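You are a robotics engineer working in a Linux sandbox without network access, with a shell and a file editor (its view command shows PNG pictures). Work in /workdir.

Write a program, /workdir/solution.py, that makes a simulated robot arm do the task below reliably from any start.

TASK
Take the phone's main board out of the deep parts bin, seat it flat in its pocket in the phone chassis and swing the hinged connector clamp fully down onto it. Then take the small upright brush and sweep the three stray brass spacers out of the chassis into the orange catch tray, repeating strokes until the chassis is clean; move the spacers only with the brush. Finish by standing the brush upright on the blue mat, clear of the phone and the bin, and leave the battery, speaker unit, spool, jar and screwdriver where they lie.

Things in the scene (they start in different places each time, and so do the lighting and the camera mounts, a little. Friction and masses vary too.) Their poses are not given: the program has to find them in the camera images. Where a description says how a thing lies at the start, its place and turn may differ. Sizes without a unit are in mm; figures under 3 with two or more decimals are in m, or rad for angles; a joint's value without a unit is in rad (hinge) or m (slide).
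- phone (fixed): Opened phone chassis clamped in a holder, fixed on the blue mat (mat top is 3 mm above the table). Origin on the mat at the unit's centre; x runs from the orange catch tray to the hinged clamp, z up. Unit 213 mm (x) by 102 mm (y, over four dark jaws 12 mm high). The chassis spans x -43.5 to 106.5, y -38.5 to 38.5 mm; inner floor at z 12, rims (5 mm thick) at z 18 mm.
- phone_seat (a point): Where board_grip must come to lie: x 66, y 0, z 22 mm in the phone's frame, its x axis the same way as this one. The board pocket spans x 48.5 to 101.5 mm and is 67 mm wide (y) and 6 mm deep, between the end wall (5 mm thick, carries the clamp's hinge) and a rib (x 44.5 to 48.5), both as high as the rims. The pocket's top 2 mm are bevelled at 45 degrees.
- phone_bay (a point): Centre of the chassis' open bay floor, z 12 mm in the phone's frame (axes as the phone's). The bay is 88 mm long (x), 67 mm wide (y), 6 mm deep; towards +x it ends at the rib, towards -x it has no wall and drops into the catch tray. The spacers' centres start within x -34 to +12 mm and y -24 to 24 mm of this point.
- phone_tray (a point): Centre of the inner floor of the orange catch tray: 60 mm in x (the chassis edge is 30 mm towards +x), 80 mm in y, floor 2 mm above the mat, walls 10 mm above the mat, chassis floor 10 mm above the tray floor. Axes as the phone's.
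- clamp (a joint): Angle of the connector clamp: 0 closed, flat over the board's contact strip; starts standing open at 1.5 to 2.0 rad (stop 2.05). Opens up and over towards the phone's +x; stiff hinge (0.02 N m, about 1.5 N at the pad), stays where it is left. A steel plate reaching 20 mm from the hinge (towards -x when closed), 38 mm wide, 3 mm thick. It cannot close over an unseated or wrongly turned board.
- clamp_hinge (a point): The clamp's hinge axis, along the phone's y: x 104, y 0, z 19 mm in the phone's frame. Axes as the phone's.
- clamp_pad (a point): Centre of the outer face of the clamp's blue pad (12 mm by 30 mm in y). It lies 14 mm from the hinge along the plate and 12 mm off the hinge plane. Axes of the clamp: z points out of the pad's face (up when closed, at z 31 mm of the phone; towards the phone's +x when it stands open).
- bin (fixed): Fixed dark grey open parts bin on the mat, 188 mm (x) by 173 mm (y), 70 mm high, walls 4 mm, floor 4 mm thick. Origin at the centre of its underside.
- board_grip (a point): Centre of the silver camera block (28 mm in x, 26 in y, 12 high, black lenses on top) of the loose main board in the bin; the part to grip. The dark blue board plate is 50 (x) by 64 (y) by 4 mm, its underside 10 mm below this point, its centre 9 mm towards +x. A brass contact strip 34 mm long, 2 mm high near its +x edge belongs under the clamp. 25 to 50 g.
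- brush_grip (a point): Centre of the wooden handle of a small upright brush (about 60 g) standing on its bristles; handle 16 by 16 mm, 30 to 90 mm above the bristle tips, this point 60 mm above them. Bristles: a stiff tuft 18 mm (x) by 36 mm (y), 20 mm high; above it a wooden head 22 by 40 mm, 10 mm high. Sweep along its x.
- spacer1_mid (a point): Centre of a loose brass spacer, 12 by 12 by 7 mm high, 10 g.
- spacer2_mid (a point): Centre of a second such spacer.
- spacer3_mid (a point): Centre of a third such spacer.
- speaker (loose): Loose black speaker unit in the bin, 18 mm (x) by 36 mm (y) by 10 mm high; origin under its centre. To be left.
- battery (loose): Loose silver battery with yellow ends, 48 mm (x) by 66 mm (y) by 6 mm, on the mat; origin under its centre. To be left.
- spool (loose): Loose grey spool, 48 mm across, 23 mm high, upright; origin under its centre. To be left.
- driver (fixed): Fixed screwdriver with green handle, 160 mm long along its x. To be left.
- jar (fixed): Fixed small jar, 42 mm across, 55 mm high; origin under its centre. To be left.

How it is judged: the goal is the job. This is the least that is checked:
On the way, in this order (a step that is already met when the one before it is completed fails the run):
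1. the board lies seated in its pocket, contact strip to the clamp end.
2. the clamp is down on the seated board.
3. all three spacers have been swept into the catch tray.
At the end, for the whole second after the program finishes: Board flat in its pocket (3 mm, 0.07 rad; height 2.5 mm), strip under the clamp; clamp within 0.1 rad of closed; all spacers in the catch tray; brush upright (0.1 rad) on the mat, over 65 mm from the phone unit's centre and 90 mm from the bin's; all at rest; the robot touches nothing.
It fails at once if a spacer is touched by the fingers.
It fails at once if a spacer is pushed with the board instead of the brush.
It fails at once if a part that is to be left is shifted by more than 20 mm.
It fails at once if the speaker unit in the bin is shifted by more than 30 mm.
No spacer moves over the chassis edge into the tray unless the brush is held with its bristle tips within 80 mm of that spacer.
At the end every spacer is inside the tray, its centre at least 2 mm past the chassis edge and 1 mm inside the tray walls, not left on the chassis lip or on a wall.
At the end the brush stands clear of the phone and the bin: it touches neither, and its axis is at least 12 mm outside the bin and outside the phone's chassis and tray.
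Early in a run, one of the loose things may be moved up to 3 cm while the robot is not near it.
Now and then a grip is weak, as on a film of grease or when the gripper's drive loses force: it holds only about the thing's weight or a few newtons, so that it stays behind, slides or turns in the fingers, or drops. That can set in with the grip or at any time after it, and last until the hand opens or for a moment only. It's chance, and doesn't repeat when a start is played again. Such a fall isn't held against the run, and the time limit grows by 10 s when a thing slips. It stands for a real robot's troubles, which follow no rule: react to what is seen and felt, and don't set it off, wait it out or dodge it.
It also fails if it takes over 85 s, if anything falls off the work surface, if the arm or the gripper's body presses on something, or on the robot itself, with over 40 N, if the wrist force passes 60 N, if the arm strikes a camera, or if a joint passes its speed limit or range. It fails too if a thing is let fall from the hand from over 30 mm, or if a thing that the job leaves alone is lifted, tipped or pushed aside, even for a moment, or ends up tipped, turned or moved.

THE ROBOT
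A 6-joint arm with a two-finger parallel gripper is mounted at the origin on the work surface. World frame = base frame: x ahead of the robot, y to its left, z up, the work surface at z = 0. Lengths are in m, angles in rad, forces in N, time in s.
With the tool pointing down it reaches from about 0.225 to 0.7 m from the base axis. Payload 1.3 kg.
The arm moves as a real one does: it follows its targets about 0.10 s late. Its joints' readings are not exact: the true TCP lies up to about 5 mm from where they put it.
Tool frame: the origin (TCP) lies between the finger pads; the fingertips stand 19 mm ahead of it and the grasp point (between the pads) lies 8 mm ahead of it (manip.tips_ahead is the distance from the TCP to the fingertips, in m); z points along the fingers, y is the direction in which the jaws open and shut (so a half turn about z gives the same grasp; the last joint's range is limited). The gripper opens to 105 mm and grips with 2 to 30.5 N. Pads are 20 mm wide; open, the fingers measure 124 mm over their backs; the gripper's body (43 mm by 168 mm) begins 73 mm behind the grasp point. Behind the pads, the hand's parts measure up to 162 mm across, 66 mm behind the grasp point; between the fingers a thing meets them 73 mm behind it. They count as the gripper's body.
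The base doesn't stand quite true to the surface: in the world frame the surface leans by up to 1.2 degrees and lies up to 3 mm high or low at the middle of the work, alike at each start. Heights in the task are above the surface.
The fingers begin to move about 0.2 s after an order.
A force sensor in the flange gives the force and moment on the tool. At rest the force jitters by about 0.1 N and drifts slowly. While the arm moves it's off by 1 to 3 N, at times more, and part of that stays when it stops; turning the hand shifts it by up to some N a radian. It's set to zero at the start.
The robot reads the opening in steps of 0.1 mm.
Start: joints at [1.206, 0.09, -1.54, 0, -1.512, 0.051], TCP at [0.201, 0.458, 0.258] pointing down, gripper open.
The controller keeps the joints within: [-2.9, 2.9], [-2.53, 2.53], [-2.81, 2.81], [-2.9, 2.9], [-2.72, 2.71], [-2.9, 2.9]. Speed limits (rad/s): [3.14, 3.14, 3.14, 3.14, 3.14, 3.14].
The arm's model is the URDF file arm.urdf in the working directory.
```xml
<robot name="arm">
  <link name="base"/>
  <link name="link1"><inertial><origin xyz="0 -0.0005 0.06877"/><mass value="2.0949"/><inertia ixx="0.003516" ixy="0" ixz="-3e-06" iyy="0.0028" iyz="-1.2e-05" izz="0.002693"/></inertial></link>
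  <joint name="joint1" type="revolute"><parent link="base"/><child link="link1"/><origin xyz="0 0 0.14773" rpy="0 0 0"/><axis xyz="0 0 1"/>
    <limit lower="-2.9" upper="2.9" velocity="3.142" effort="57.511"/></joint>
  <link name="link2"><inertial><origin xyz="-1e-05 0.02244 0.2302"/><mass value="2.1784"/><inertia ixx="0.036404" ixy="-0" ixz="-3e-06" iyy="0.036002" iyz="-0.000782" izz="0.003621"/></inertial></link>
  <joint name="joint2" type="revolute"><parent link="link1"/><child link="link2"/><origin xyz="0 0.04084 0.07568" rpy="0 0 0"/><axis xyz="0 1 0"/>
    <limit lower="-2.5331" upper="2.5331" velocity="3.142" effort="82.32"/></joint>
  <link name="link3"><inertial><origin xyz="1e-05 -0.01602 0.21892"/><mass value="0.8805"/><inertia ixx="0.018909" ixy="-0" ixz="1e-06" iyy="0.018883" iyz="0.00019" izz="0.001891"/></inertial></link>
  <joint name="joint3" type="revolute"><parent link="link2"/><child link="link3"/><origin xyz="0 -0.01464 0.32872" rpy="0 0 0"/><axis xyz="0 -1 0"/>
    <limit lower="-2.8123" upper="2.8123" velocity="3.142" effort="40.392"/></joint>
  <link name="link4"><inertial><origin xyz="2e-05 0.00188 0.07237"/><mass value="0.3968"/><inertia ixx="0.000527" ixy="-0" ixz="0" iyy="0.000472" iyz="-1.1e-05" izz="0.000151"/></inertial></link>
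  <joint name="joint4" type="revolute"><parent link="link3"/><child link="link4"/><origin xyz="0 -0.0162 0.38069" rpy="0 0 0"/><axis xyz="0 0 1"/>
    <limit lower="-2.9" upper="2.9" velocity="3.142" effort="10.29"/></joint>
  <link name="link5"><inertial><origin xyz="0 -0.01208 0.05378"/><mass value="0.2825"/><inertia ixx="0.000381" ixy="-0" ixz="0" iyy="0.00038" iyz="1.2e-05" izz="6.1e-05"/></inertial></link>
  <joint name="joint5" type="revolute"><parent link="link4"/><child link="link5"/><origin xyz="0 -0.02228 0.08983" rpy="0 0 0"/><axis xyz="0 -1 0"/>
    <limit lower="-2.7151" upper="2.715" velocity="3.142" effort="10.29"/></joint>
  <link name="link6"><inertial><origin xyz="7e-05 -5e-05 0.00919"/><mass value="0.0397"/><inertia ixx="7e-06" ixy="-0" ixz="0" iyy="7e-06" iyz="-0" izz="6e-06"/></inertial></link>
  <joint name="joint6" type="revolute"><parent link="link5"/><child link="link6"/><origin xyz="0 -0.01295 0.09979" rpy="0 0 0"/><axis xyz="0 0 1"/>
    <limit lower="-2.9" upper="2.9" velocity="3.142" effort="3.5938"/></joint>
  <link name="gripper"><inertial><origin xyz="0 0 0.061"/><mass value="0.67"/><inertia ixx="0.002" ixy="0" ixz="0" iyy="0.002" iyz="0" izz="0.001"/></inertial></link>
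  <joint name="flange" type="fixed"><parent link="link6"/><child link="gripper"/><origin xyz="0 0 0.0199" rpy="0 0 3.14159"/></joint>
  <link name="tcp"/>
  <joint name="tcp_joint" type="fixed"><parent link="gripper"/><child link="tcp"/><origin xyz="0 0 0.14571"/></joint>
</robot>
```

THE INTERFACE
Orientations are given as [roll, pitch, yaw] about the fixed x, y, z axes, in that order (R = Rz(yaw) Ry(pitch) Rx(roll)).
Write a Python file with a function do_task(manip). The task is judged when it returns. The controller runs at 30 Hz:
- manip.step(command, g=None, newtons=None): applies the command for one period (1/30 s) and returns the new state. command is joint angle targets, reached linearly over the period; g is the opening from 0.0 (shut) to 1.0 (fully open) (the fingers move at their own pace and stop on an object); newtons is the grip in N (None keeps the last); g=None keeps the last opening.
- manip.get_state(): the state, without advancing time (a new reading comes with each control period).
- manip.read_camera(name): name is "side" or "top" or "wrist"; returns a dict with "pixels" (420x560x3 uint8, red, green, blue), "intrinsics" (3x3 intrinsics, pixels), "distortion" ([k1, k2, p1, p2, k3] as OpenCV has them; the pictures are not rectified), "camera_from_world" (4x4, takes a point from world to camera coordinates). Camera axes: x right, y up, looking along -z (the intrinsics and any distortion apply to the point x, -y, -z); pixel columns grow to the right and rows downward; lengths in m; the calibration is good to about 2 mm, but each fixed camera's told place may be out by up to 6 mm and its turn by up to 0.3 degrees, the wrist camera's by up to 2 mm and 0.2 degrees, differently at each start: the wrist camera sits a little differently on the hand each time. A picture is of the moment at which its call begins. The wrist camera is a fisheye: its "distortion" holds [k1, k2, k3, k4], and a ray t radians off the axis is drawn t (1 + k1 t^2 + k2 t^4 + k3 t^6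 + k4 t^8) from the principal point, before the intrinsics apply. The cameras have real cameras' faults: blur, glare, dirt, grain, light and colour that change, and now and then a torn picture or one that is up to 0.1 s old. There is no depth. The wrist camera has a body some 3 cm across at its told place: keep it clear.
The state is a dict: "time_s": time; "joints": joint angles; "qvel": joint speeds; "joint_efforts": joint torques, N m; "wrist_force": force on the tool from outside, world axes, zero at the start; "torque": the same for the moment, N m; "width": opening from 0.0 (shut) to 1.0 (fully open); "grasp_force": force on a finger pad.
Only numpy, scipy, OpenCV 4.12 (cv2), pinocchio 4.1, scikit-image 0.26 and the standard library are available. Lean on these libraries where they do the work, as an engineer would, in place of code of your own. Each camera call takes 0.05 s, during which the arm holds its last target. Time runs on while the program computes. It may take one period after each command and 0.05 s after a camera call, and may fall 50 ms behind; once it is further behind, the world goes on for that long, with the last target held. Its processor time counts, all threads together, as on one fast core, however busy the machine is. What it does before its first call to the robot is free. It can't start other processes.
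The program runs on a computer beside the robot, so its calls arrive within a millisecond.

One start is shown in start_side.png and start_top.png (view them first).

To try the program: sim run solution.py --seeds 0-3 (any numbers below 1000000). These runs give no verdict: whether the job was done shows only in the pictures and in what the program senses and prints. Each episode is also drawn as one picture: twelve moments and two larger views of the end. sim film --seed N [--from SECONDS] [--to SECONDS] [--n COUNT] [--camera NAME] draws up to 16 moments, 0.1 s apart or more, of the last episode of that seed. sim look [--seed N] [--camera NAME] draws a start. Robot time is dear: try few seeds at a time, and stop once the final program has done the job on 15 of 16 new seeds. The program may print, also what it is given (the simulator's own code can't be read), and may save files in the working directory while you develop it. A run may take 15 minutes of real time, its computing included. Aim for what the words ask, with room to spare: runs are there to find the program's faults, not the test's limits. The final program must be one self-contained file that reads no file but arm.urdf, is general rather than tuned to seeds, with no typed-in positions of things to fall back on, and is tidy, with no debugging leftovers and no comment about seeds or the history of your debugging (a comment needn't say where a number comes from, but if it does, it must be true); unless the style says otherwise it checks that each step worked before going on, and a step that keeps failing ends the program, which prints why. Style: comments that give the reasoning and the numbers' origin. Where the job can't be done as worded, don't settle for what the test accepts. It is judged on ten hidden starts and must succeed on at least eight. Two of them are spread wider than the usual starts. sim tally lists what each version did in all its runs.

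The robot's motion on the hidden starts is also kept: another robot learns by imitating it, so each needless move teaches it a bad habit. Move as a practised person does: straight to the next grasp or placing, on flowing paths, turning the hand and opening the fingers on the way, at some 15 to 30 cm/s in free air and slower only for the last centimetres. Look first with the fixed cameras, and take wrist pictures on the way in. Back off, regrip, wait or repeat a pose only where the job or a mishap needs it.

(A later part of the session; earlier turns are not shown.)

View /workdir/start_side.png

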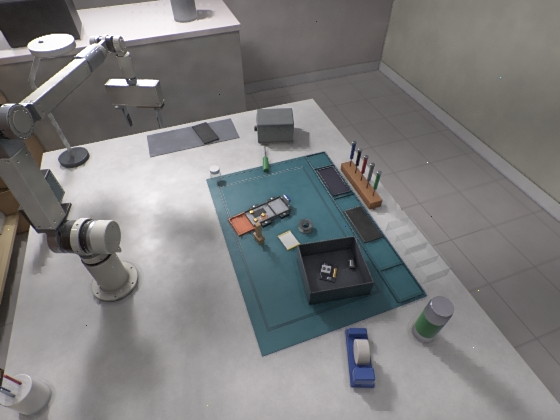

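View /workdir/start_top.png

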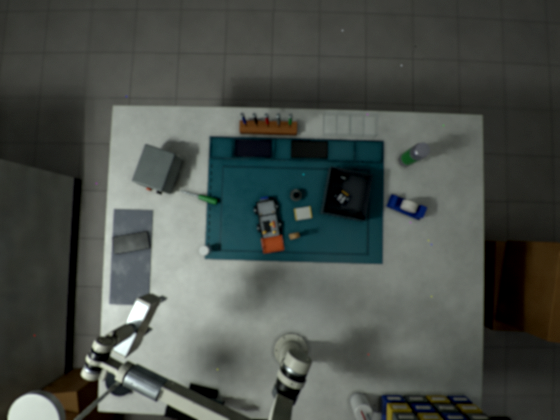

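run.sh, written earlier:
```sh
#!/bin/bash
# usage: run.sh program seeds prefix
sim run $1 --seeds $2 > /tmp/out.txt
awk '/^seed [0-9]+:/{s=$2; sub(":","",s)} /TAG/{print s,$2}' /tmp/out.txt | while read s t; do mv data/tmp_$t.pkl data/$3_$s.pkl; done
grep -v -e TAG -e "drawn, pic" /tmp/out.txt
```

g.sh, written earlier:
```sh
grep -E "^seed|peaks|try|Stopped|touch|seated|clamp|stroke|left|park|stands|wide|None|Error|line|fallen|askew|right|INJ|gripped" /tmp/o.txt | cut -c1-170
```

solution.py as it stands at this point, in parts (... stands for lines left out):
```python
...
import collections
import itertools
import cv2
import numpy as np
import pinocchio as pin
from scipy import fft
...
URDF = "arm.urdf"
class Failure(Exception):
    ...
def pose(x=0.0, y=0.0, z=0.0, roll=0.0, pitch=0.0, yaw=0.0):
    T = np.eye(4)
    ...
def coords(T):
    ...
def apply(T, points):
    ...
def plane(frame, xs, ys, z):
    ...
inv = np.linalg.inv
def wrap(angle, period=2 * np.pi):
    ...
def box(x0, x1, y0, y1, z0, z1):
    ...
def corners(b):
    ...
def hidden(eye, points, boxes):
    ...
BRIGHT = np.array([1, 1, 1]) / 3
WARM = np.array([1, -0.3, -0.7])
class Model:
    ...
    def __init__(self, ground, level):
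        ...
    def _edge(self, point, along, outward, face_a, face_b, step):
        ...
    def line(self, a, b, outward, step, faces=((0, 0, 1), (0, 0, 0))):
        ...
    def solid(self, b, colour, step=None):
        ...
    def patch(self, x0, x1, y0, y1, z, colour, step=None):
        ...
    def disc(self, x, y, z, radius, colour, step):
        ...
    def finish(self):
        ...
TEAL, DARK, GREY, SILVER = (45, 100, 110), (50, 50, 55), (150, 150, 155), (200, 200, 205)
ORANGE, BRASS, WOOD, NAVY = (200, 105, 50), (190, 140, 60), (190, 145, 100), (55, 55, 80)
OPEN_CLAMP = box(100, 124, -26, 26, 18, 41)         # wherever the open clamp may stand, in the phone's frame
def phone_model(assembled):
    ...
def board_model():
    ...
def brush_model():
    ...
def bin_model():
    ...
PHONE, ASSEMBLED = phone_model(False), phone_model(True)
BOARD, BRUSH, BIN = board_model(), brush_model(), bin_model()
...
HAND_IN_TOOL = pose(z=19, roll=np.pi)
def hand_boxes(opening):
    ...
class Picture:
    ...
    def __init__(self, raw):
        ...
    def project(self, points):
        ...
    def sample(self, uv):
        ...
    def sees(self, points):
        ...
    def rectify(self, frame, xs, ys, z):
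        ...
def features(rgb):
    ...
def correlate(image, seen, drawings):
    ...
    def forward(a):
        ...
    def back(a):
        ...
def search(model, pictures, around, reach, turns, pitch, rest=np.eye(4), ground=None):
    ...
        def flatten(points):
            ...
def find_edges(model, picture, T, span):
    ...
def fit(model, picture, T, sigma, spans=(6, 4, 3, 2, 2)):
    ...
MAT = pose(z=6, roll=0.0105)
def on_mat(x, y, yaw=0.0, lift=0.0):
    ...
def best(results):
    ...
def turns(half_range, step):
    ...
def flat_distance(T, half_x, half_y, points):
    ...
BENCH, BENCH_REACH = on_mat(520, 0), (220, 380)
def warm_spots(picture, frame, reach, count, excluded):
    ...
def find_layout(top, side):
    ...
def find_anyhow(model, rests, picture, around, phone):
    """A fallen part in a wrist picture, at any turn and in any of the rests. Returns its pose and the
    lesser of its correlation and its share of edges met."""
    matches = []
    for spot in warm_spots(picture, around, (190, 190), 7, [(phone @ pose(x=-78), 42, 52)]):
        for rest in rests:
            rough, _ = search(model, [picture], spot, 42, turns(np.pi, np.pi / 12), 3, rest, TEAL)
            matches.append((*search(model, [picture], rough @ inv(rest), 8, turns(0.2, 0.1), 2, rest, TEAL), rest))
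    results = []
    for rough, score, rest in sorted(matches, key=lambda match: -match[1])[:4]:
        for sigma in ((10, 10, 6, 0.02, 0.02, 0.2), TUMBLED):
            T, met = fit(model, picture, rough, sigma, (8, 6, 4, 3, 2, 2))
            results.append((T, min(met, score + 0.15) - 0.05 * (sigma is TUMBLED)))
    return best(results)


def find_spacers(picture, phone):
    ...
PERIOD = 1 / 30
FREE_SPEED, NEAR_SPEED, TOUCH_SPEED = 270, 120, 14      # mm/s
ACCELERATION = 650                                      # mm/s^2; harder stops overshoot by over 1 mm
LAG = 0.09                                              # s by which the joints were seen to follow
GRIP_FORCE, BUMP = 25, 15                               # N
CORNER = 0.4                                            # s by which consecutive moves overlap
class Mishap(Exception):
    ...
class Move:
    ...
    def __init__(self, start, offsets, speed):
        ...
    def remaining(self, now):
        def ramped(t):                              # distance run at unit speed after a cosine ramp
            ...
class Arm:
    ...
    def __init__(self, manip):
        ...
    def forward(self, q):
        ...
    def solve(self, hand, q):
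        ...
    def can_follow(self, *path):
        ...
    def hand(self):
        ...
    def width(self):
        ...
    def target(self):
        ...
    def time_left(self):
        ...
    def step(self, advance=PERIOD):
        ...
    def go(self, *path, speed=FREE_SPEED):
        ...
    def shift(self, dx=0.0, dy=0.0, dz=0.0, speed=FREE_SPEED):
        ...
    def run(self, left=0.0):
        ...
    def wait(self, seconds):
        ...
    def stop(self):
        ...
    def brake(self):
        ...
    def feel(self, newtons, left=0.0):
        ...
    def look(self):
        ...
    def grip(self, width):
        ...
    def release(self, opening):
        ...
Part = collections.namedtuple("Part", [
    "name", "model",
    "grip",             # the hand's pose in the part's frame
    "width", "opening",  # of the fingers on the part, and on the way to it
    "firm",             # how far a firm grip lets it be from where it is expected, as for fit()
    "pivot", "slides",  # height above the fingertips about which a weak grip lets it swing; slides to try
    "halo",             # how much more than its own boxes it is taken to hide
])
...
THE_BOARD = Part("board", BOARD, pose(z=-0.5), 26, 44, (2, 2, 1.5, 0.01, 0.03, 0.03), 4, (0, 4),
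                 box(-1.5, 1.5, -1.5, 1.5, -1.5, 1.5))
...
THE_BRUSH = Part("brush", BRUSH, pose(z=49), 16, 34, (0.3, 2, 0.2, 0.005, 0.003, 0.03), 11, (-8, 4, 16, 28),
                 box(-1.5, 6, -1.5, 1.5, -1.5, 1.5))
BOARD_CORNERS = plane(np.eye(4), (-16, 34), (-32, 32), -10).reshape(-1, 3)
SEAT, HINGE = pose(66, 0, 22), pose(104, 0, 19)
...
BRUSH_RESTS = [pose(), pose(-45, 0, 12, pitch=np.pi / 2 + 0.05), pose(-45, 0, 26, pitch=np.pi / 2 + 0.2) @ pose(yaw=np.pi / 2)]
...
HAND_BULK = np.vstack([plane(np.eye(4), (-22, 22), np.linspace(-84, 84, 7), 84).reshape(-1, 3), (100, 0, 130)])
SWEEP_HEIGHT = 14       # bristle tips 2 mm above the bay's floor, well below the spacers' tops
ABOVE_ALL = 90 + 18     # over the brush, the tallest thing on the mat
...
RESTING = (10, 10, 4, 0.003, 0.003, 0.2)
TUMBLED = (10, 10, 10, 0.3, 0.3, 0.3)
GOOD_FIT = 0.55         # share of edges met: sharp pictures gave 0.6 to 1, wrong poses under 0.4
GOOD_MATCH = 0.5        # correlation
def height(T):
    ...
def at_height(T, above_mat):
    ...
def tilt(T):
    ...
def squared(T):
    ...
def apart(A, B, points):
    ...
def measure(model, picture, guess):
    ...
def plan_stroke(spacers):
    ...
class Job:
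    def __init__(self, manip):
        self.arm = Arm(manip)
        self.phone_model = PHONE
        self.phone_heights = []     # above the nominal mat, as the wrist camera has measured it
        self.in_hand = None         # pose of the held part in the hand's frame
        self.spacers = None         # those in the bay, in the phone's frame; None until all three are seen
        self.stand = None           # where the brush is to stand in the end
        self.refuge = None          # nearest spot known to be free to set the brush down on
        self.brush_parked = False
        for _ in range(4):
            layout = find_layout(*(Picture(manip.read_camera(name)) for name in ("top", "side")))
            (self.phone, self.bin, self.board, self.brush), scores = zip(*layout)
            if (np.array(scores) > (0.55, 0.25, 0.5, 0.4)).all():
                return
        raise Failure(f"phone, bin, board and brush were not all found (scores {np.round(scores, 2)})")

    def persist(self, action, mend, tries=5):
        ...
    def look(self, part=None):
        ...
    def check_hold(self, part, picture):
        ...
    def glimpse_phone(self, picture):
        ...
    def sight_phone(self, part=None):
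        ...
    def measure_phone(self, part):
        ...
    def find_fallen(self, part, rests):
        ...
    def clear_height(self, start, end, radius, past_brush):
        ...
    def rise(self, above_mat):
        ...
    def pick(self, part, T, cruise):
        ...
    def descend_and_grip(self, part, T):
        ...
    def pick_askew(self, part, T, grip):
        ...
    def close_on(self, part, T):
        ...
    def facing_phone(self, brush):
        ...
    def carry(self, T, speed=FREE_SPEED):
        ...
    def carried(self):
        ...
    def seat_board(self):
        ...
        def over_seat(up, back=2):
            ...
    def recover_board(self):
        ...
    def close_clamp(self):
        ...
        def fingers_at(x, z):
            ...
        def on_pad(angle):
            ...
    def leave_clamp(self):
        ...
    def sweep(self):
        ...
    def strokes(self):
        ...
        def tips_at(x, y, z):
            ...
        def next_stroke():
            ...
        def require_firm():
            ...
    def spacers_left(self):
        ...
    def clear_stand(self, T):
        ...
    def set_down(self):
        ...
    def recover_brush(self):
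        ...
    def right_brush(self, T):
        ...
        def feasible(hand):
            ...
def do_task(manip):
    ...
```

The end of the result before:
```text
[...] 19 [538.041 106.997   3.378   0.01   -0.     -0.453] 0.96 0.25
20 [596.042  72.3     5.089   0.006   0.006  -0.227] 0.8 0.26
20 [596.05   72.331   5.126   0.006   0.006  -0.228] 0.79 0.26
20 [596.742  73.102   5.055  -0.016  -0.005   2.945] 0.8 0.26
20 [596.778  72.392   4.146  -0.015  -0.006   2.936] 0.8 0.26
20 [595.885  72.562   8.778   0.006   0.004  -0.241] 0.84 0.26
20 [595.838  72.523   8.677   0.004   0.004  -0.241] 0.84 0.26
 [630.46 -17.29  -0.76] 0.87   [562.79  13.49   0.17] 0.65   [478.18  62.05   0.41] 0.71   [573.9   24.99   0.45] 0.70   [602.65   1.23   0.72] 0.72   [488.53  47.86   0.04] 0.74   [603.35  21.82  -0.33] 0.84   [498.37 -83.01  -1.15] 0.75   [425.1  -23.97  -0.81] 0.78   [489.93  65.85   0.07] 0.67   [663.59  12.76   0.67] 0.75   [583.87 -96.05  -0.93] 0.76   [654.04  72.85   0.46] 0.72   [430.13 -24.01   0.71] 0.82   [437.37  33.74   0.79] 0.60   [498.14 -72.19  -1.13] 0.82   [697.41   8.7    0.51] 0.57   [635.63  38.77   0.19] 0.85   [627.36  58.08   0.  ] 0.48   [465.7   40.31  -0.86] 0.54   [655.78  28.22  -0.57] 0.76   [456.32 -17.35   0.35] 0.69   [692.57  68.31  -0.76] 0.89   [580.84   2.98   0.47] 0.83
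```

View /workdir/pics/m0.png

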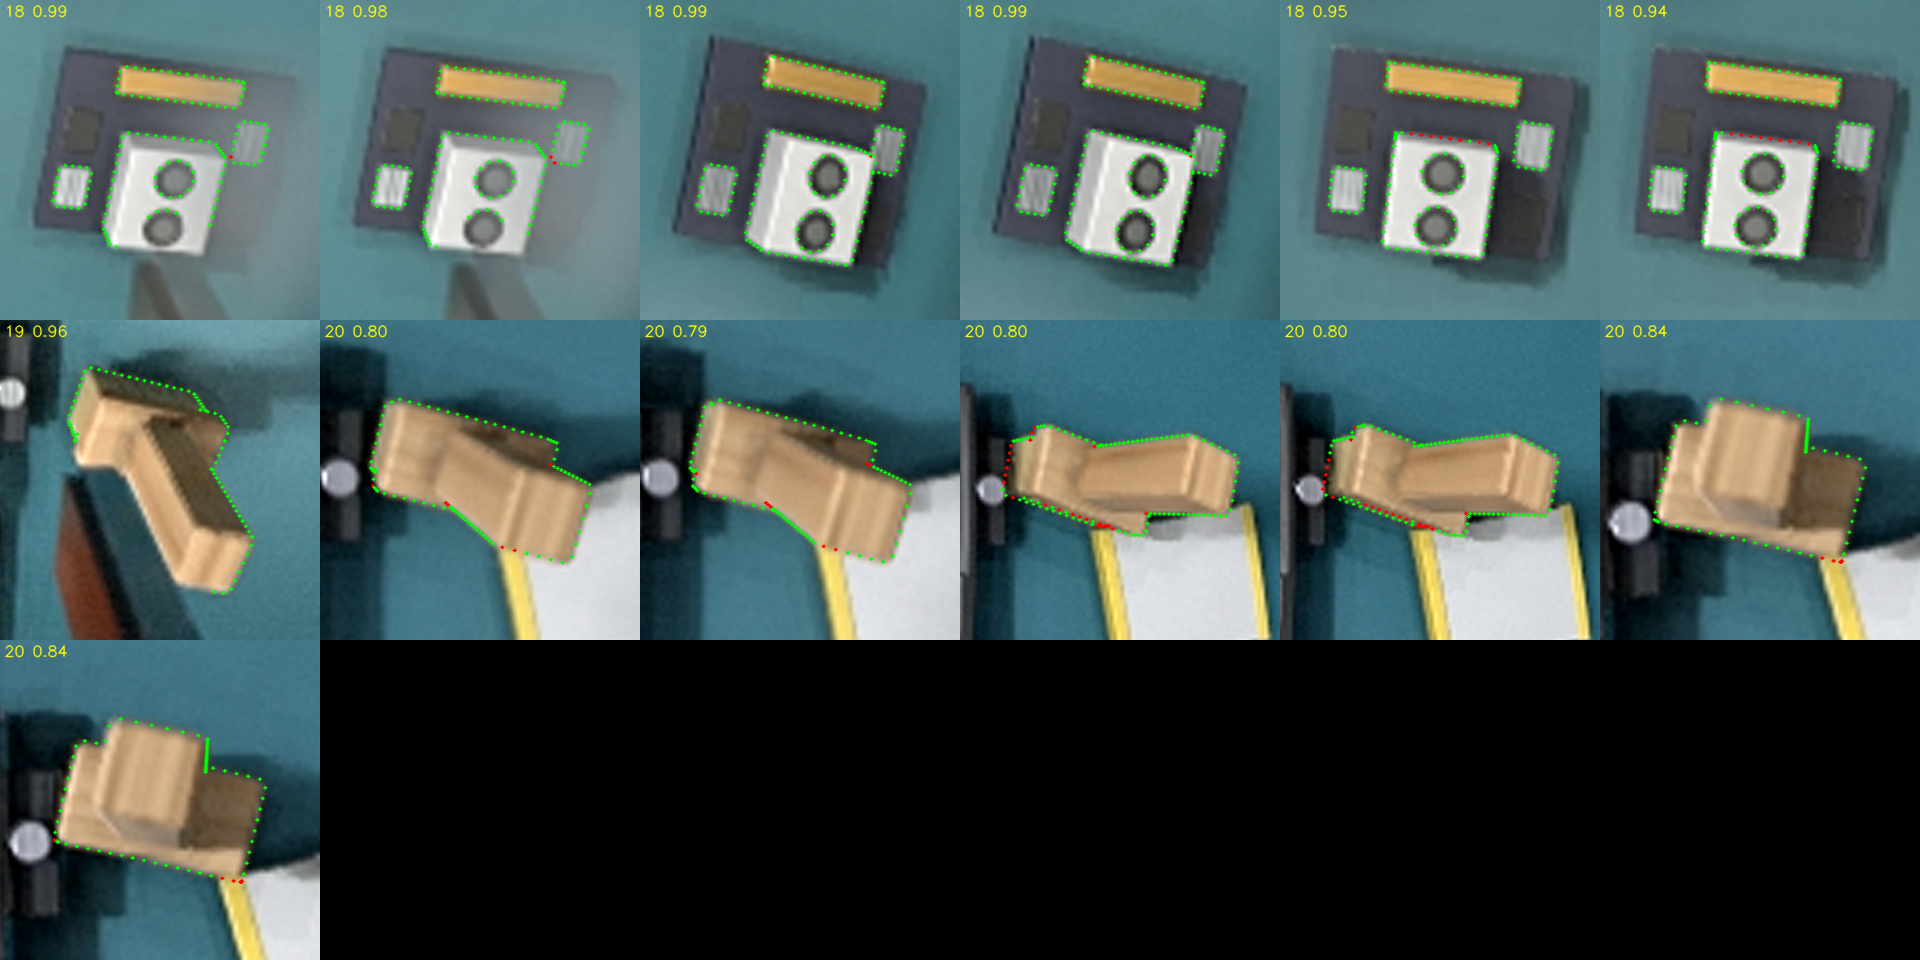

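```bash
cd /workdir; python3 - <<'E'
s=open('solution.py').read()
def rep(a,b):
    global s
    assert s.count(a)==1,(s.count(a),a)
    s=s.replace(a,b)
rep("        for rest in rests:\n","        for rest, ground in itertools.product(rests, {TEAL, model.ground}):\n")
rep("3, rest, TEAL)","3, rest, ground)"); rep("2, rest, TEAL), rest))","2, rest, ground)))") if False else None
rep("matches.append((*search(model, [picture], rough @ inv(rest), 8, turns(0.2, 0.1), 2, rest, TEAL), rest))","matches.append(search(model, [picture], rough @ inv(rest), 8, turns(0.2, 0.1), 2, rest, ground))")
rep("for rough, score, rest in sorted","for rough, score in sorted")
rep("(0.55, 0.25, 0.5, 0.4)","(0.45, 0.2, 0.4, 0.3)")
open('solution.py','w').write(s)
E
cat > dev/inj.sh <<'E'
echo "{\"width\":$1,\"delay\":$2,\"dur\":$3,\"gap\":$4}" > dev/inj.json; dev/run.sh dev/inj.py $5 run > /tmp/o.txt; sh dev/g.sh
E
sh dev/inj.sh 26 1.0 0.3 4 18-18; sh dev/inj.sh 26 0.0 0.5 4 21-21; sh dev/inj.sh 16 0.0 0.6 3 19-19;  sh dev/inj.sh 16 1.05 0.3 6 22-23
```

```text
seed 18: ran (26.74 s, 0.23 s of it while the program computed)
  peaks (forces smoothed over 0.04 s; joint_speed as a share of its limit): {'wrist_N': 12.72, 'joint_speed': 0.29}
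    4.22 gripped [ 0.811 -1.24   2.965 -0.004 -0.003  0.   ] 12.5 25.749286122215874 24.96493309736252
    5.17 INJECT
    5.77 seat_board, try 1: it left the fingers
    6.87 fallen [508.995 -67.081  14.791   0.01   -0.     -0.013] 0.9923076923076923
    8.78 gripped [ 1.171 -0.404  2.498 -0.001 -0.004 -0.   ] 8.4 25.63635065676756 24.99649465084076
    12.41 touch [-0.214  0.298  0.894  0.001 -0.001  0.   ]
    13.04 seated [ 0.361  0.475  0.814 -0.01   0.001  0.005] [0.507 0.546 1.164] 0.8782608695652174
    15.22 clamp [93.918  0.711 29.336  0.003 -0.004 -0.001] 29.7
    17.32 gripped [ -0.917  -0.033 -49.88   -0.001   0.002   0.   ] 50.4 15.810965162764136 24.98667061328888
    18.14 stroke 26.5 -9.0
    20.11 left [array([-18.,  19.])]
    20.29 stroke 5.5 12.5
    22.11 left []
    24.24 park [ 0.514 -0.017 -1.558  0.    -0.001 -0.   ]
    25.24 stands [ 1.39   0.05  -0.726 -0.002  0.005  0.007] 0.9666666666666667
seed 21: ran (30.91 s, 0.69 s of it while the program computed)
  peaks (forces smoothed over 0.04 s; joint_speed as a share of its limit): {'wrist_N': 6.77, 'joint_speed': 0.57}
    3.38 INJECT
    3.42 gripped [ 0.416 -0.157  2.197 -0.    -0.002  0.   ] 12.0 25.63635065676756 24.998459815979004
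    3.68   wide [ 1.277 -0.201 -6.481  0.    -0.009  0.002] 0.93
    4.18 seat_board, try 1: it left the fingers
    5.35 fallen [719.04  -14.043  21.734   0.002  -0.007   1.072] 0.28
    5.63 fallen [566.11   99.828  19.56    0.015  -0.008   0.406] 0.8533333333333334
    7.37 gripped [ 0.215  0.413  1.617 -0.    -0.001  0.001] 12.6 25.63635065676756 24.99864488840103
    10.63 touch [-0.141  0.05   0.846 -0.    -0.001  0.   ]
    11.23 seated [ 0.134  0.011  0.241  0.004 -0.012 -0.01 ] [0.573 0.29  0.776] 0.9734513274336283
    13.38 clamp [94.505 -0.24  30.458 -0.    -0.005 -0.   ] 30.8
    16.03 measure brush None
    16.35 measure brush None
    16.50 measure brush None
    16.58 measure brush None
    16.67 measure brush None
    16.67 sweep, try 1: the wrist camera loses sight of the brush
    17.85 fallen [472.689 -49.868   5.261  -0.015   0.003  -2.72 ] 0.8770221114158631
    21.76 gripped [  0.747   0.028 -47.432  -0.001  -0.002   0.001] 47.9 15.810965162764136 24.97849076986313
    22.61 stroke 31.5 12.5
    24.64 left [array([-19., -18.])]
    24.82 stroke 4.5 -12.5
    26.61 left []
    28.41 park [ 1.124 -0.098 -0.058 -0.001 -0.002  0.001]
    29.41 stands [ 1.476 -0.584 -0.505 -0.006  0.007 -0.   ] 0.9333333333333333
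seed 19: ran (26.11 s, 0.31 s of it while the program computed)
  peaks (forces smoothed over 0.04 s; joint_speed as a share of its limit): {'wrist_N': 7.17, 'joint_speed': 0.33}
    4.22 gripped [ 0.777 -0.393  2.505 -0.    -0.003 -0.   ] 12.0 25.749286122215874 24.90419626235962
    7.78 touch [-0.241  0.066  1.204  0.    -0.001  0.   ]
    8.38 seated [ 0.136  0.266  1.015 -0.    -0.01  -0.003] [0.33  0.313 1.346] 0.9444444444444444
    10.53 clamp [94.762  0.109 30.868  0.002 -0.005 -0.001] 29.7
    13.00 INJECT
    13.03 gripped [ -0.007   1.59  -47.403   0.003  -0.002   0.001] 46.2 15.810965162764136 24.97505486011505
    13.33   wide [  0.5     2.237 -60.937   0.001  -0.021  -0.004] 0.96
    13.33 sweep, try 1: the brush slips in the fingers
    13.58   wide [ -1.654  -0.865 -84.973  -0.009  -0.004  -0.008] 0.93
    14.38 park [ 1.348  1.716  2.02   0.004 -0.002 -0.   ]
    15.11 stands [ 2.171  3.084  0.445 -0.003 -0.004 -0.002] 0.9456521739130435
    16.62 gripped [  0.05    1.183 -47.71    0.002  -0.002   0.002] 46.5 15.810965162764136 24.98522847890854
    17.64 stroke 30.5 -7.5
    19.64 left [array([-23.,  19.])]
    19.82 stroke 0.5 12.5
    21.54 left []
    23.61 park [ 0.446  0.226 -0.24   0.001 -0.    -0.   ]
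    24.61 stands [ 1.286  0.515  0.077 -0.002 -0.003 -0.008] 0.9565217391304348
seed 22: ran (30.81 s, 0.56 s of it while the program computed)
  peaks (forces smoothed over 0.04 s; joint_speed as a share of its limit): {'wrist_N': 11.1, 'joint_speed': 0.74}
    3.95 gripped [ 0.753 -0.842  2.46  -0.002 -0.003  0.   ] 12.1 25.63635065676756 24.99279409646988
    7.52 touch [-0.199  0.219  0.158  0.    -0.001  0.   ]
    8.12 seated [-0.07   0.279  0.28   0.002 -0.005 -0.002] [0.093 0.33  0.49 ] 0.9907407407407407
    10.27 clamp [94.612  0.195 30.677  0.001 -0.005  0.   ] 29.7
    12.92 gripped [ -0.019  -0.273 -48.929  -0.      0.001  -0.001] 48.0 15.810965162764136 24.998372197151184
    13.90 INJECT
    14.10 stroke 30.5 12.5
    14.72   wide [ 21.598   0.771 -33.839   0.001  -0.297   0.011] 0.4
    15.11 sweep, try 1: the brush came down on a rim or a spacer
    16.21   wide [-40.299  -0.076 -66.475   0.002   0.394   0.006] 0.18
    17.83 park [-0.392  0.08  -8.064 -0.     0.001  0.001]
    18.83 stands [-1.511 -6.784 -0.024 -0.001  0.001 -0.052] 0.08823529411764706
    18.92 stands [-0.77  -7.861 -0.006 -0.025 -0.006 -0.06 ] 0.12745098039215685
    19.00 stands [-2.595 -6.581 -0.001 -0.004  0.004 -0.056] 0.10784313725490197
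    19.00 sweep, try 2: the brush does not stand upright
    19.95 fallen [732.704 -25.147  15.533   2.17    1.498  -2.382] 0.9689922480620154
    19.95 right 0.8 1 2 [723.707  30.078  13.249  -0.087  -0.81   -1.349] [714.483  55.493  61.622  -0.004   0.81   -1.84 ]
    22.48 askew [734.039 -24.856  15.578  -2.578   1.53   -0.838] 0.9354838709677419
    24.12 gripped [ 40.039  -0.101 -38.915   0.001   0.8    -3.141] 7.4 15.810965162764136 24.916549623012543
    27.61 park [ 0.251 -0.497 -0.616 -0.001 -0.001 -0.   ]
    28.57 stands [-1.304 -0.953 -0.017 -0.006 -0.008  0.018] 0.8699186991869918
    29.36 Stopped: the hand cannot reach [715.16  55.02 113.84  -0.     0.62  -1.12]
seed 23: ran (24.02 s, 0.45 s of it while the program computed)
  peaks (forces smoothed over 0.04 s; joint_speed as a share of its limit): {'wrist_N': 15.01, 'joint_speed': 0.67}
    3.32 gripped [ 1.056  1.01   2.578  0.004 -0.002 -0.001] 12.7 25.63635065676756 24.976904690265656
    7.55 touch [ 0.806 -0.161  0.84  -0.001 -0.003  0.   ]
    8.18 seated [ 0.774 -0.308 -0.003 -0.001 -0.004 -0.005] [0.992 0.507 0.194] 0.9603960396039604
    10.13 close_clamp, try 1: the hand ran into something
    12.40 clamp [92.746 -0.024 29.013 -0.001 -0.004  0.   ] 31.3
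    14.87 gripped [  1.197  -0.226 -47.68   -0.001  -0.003   0.001] 50.0 15.810965162764136 24.971860349178314
    15.88 INJECT
    15.95 stroke 27.5 12.5
    16.47 sweep, try 1: it left the fingers
    17.60 fallen [ 534.916 -218.342   48.576    1.773   -0.295    2.824] 0.651803457736969
    17.60 right 1.0 1 1 [ 548.972 -165.209   37.838   -0.401   -0.731   -1.613] [597.302 -20.547  64.115  -0.001   1.01   -1.636]
    20.41 askew [ 534.993 -217.291   44.016    1.801   -0.26     2.826] 0.41025641025641024
    20.41 sweep, try 2: the wrist camera loses sight of the brush
    22.29 fallen [641.987 -85.415  29.904   1.763   0.004   2.464] 0.7037037037037037
    22.29 Stopped: the brush has toppled where the hand cannot right it
```

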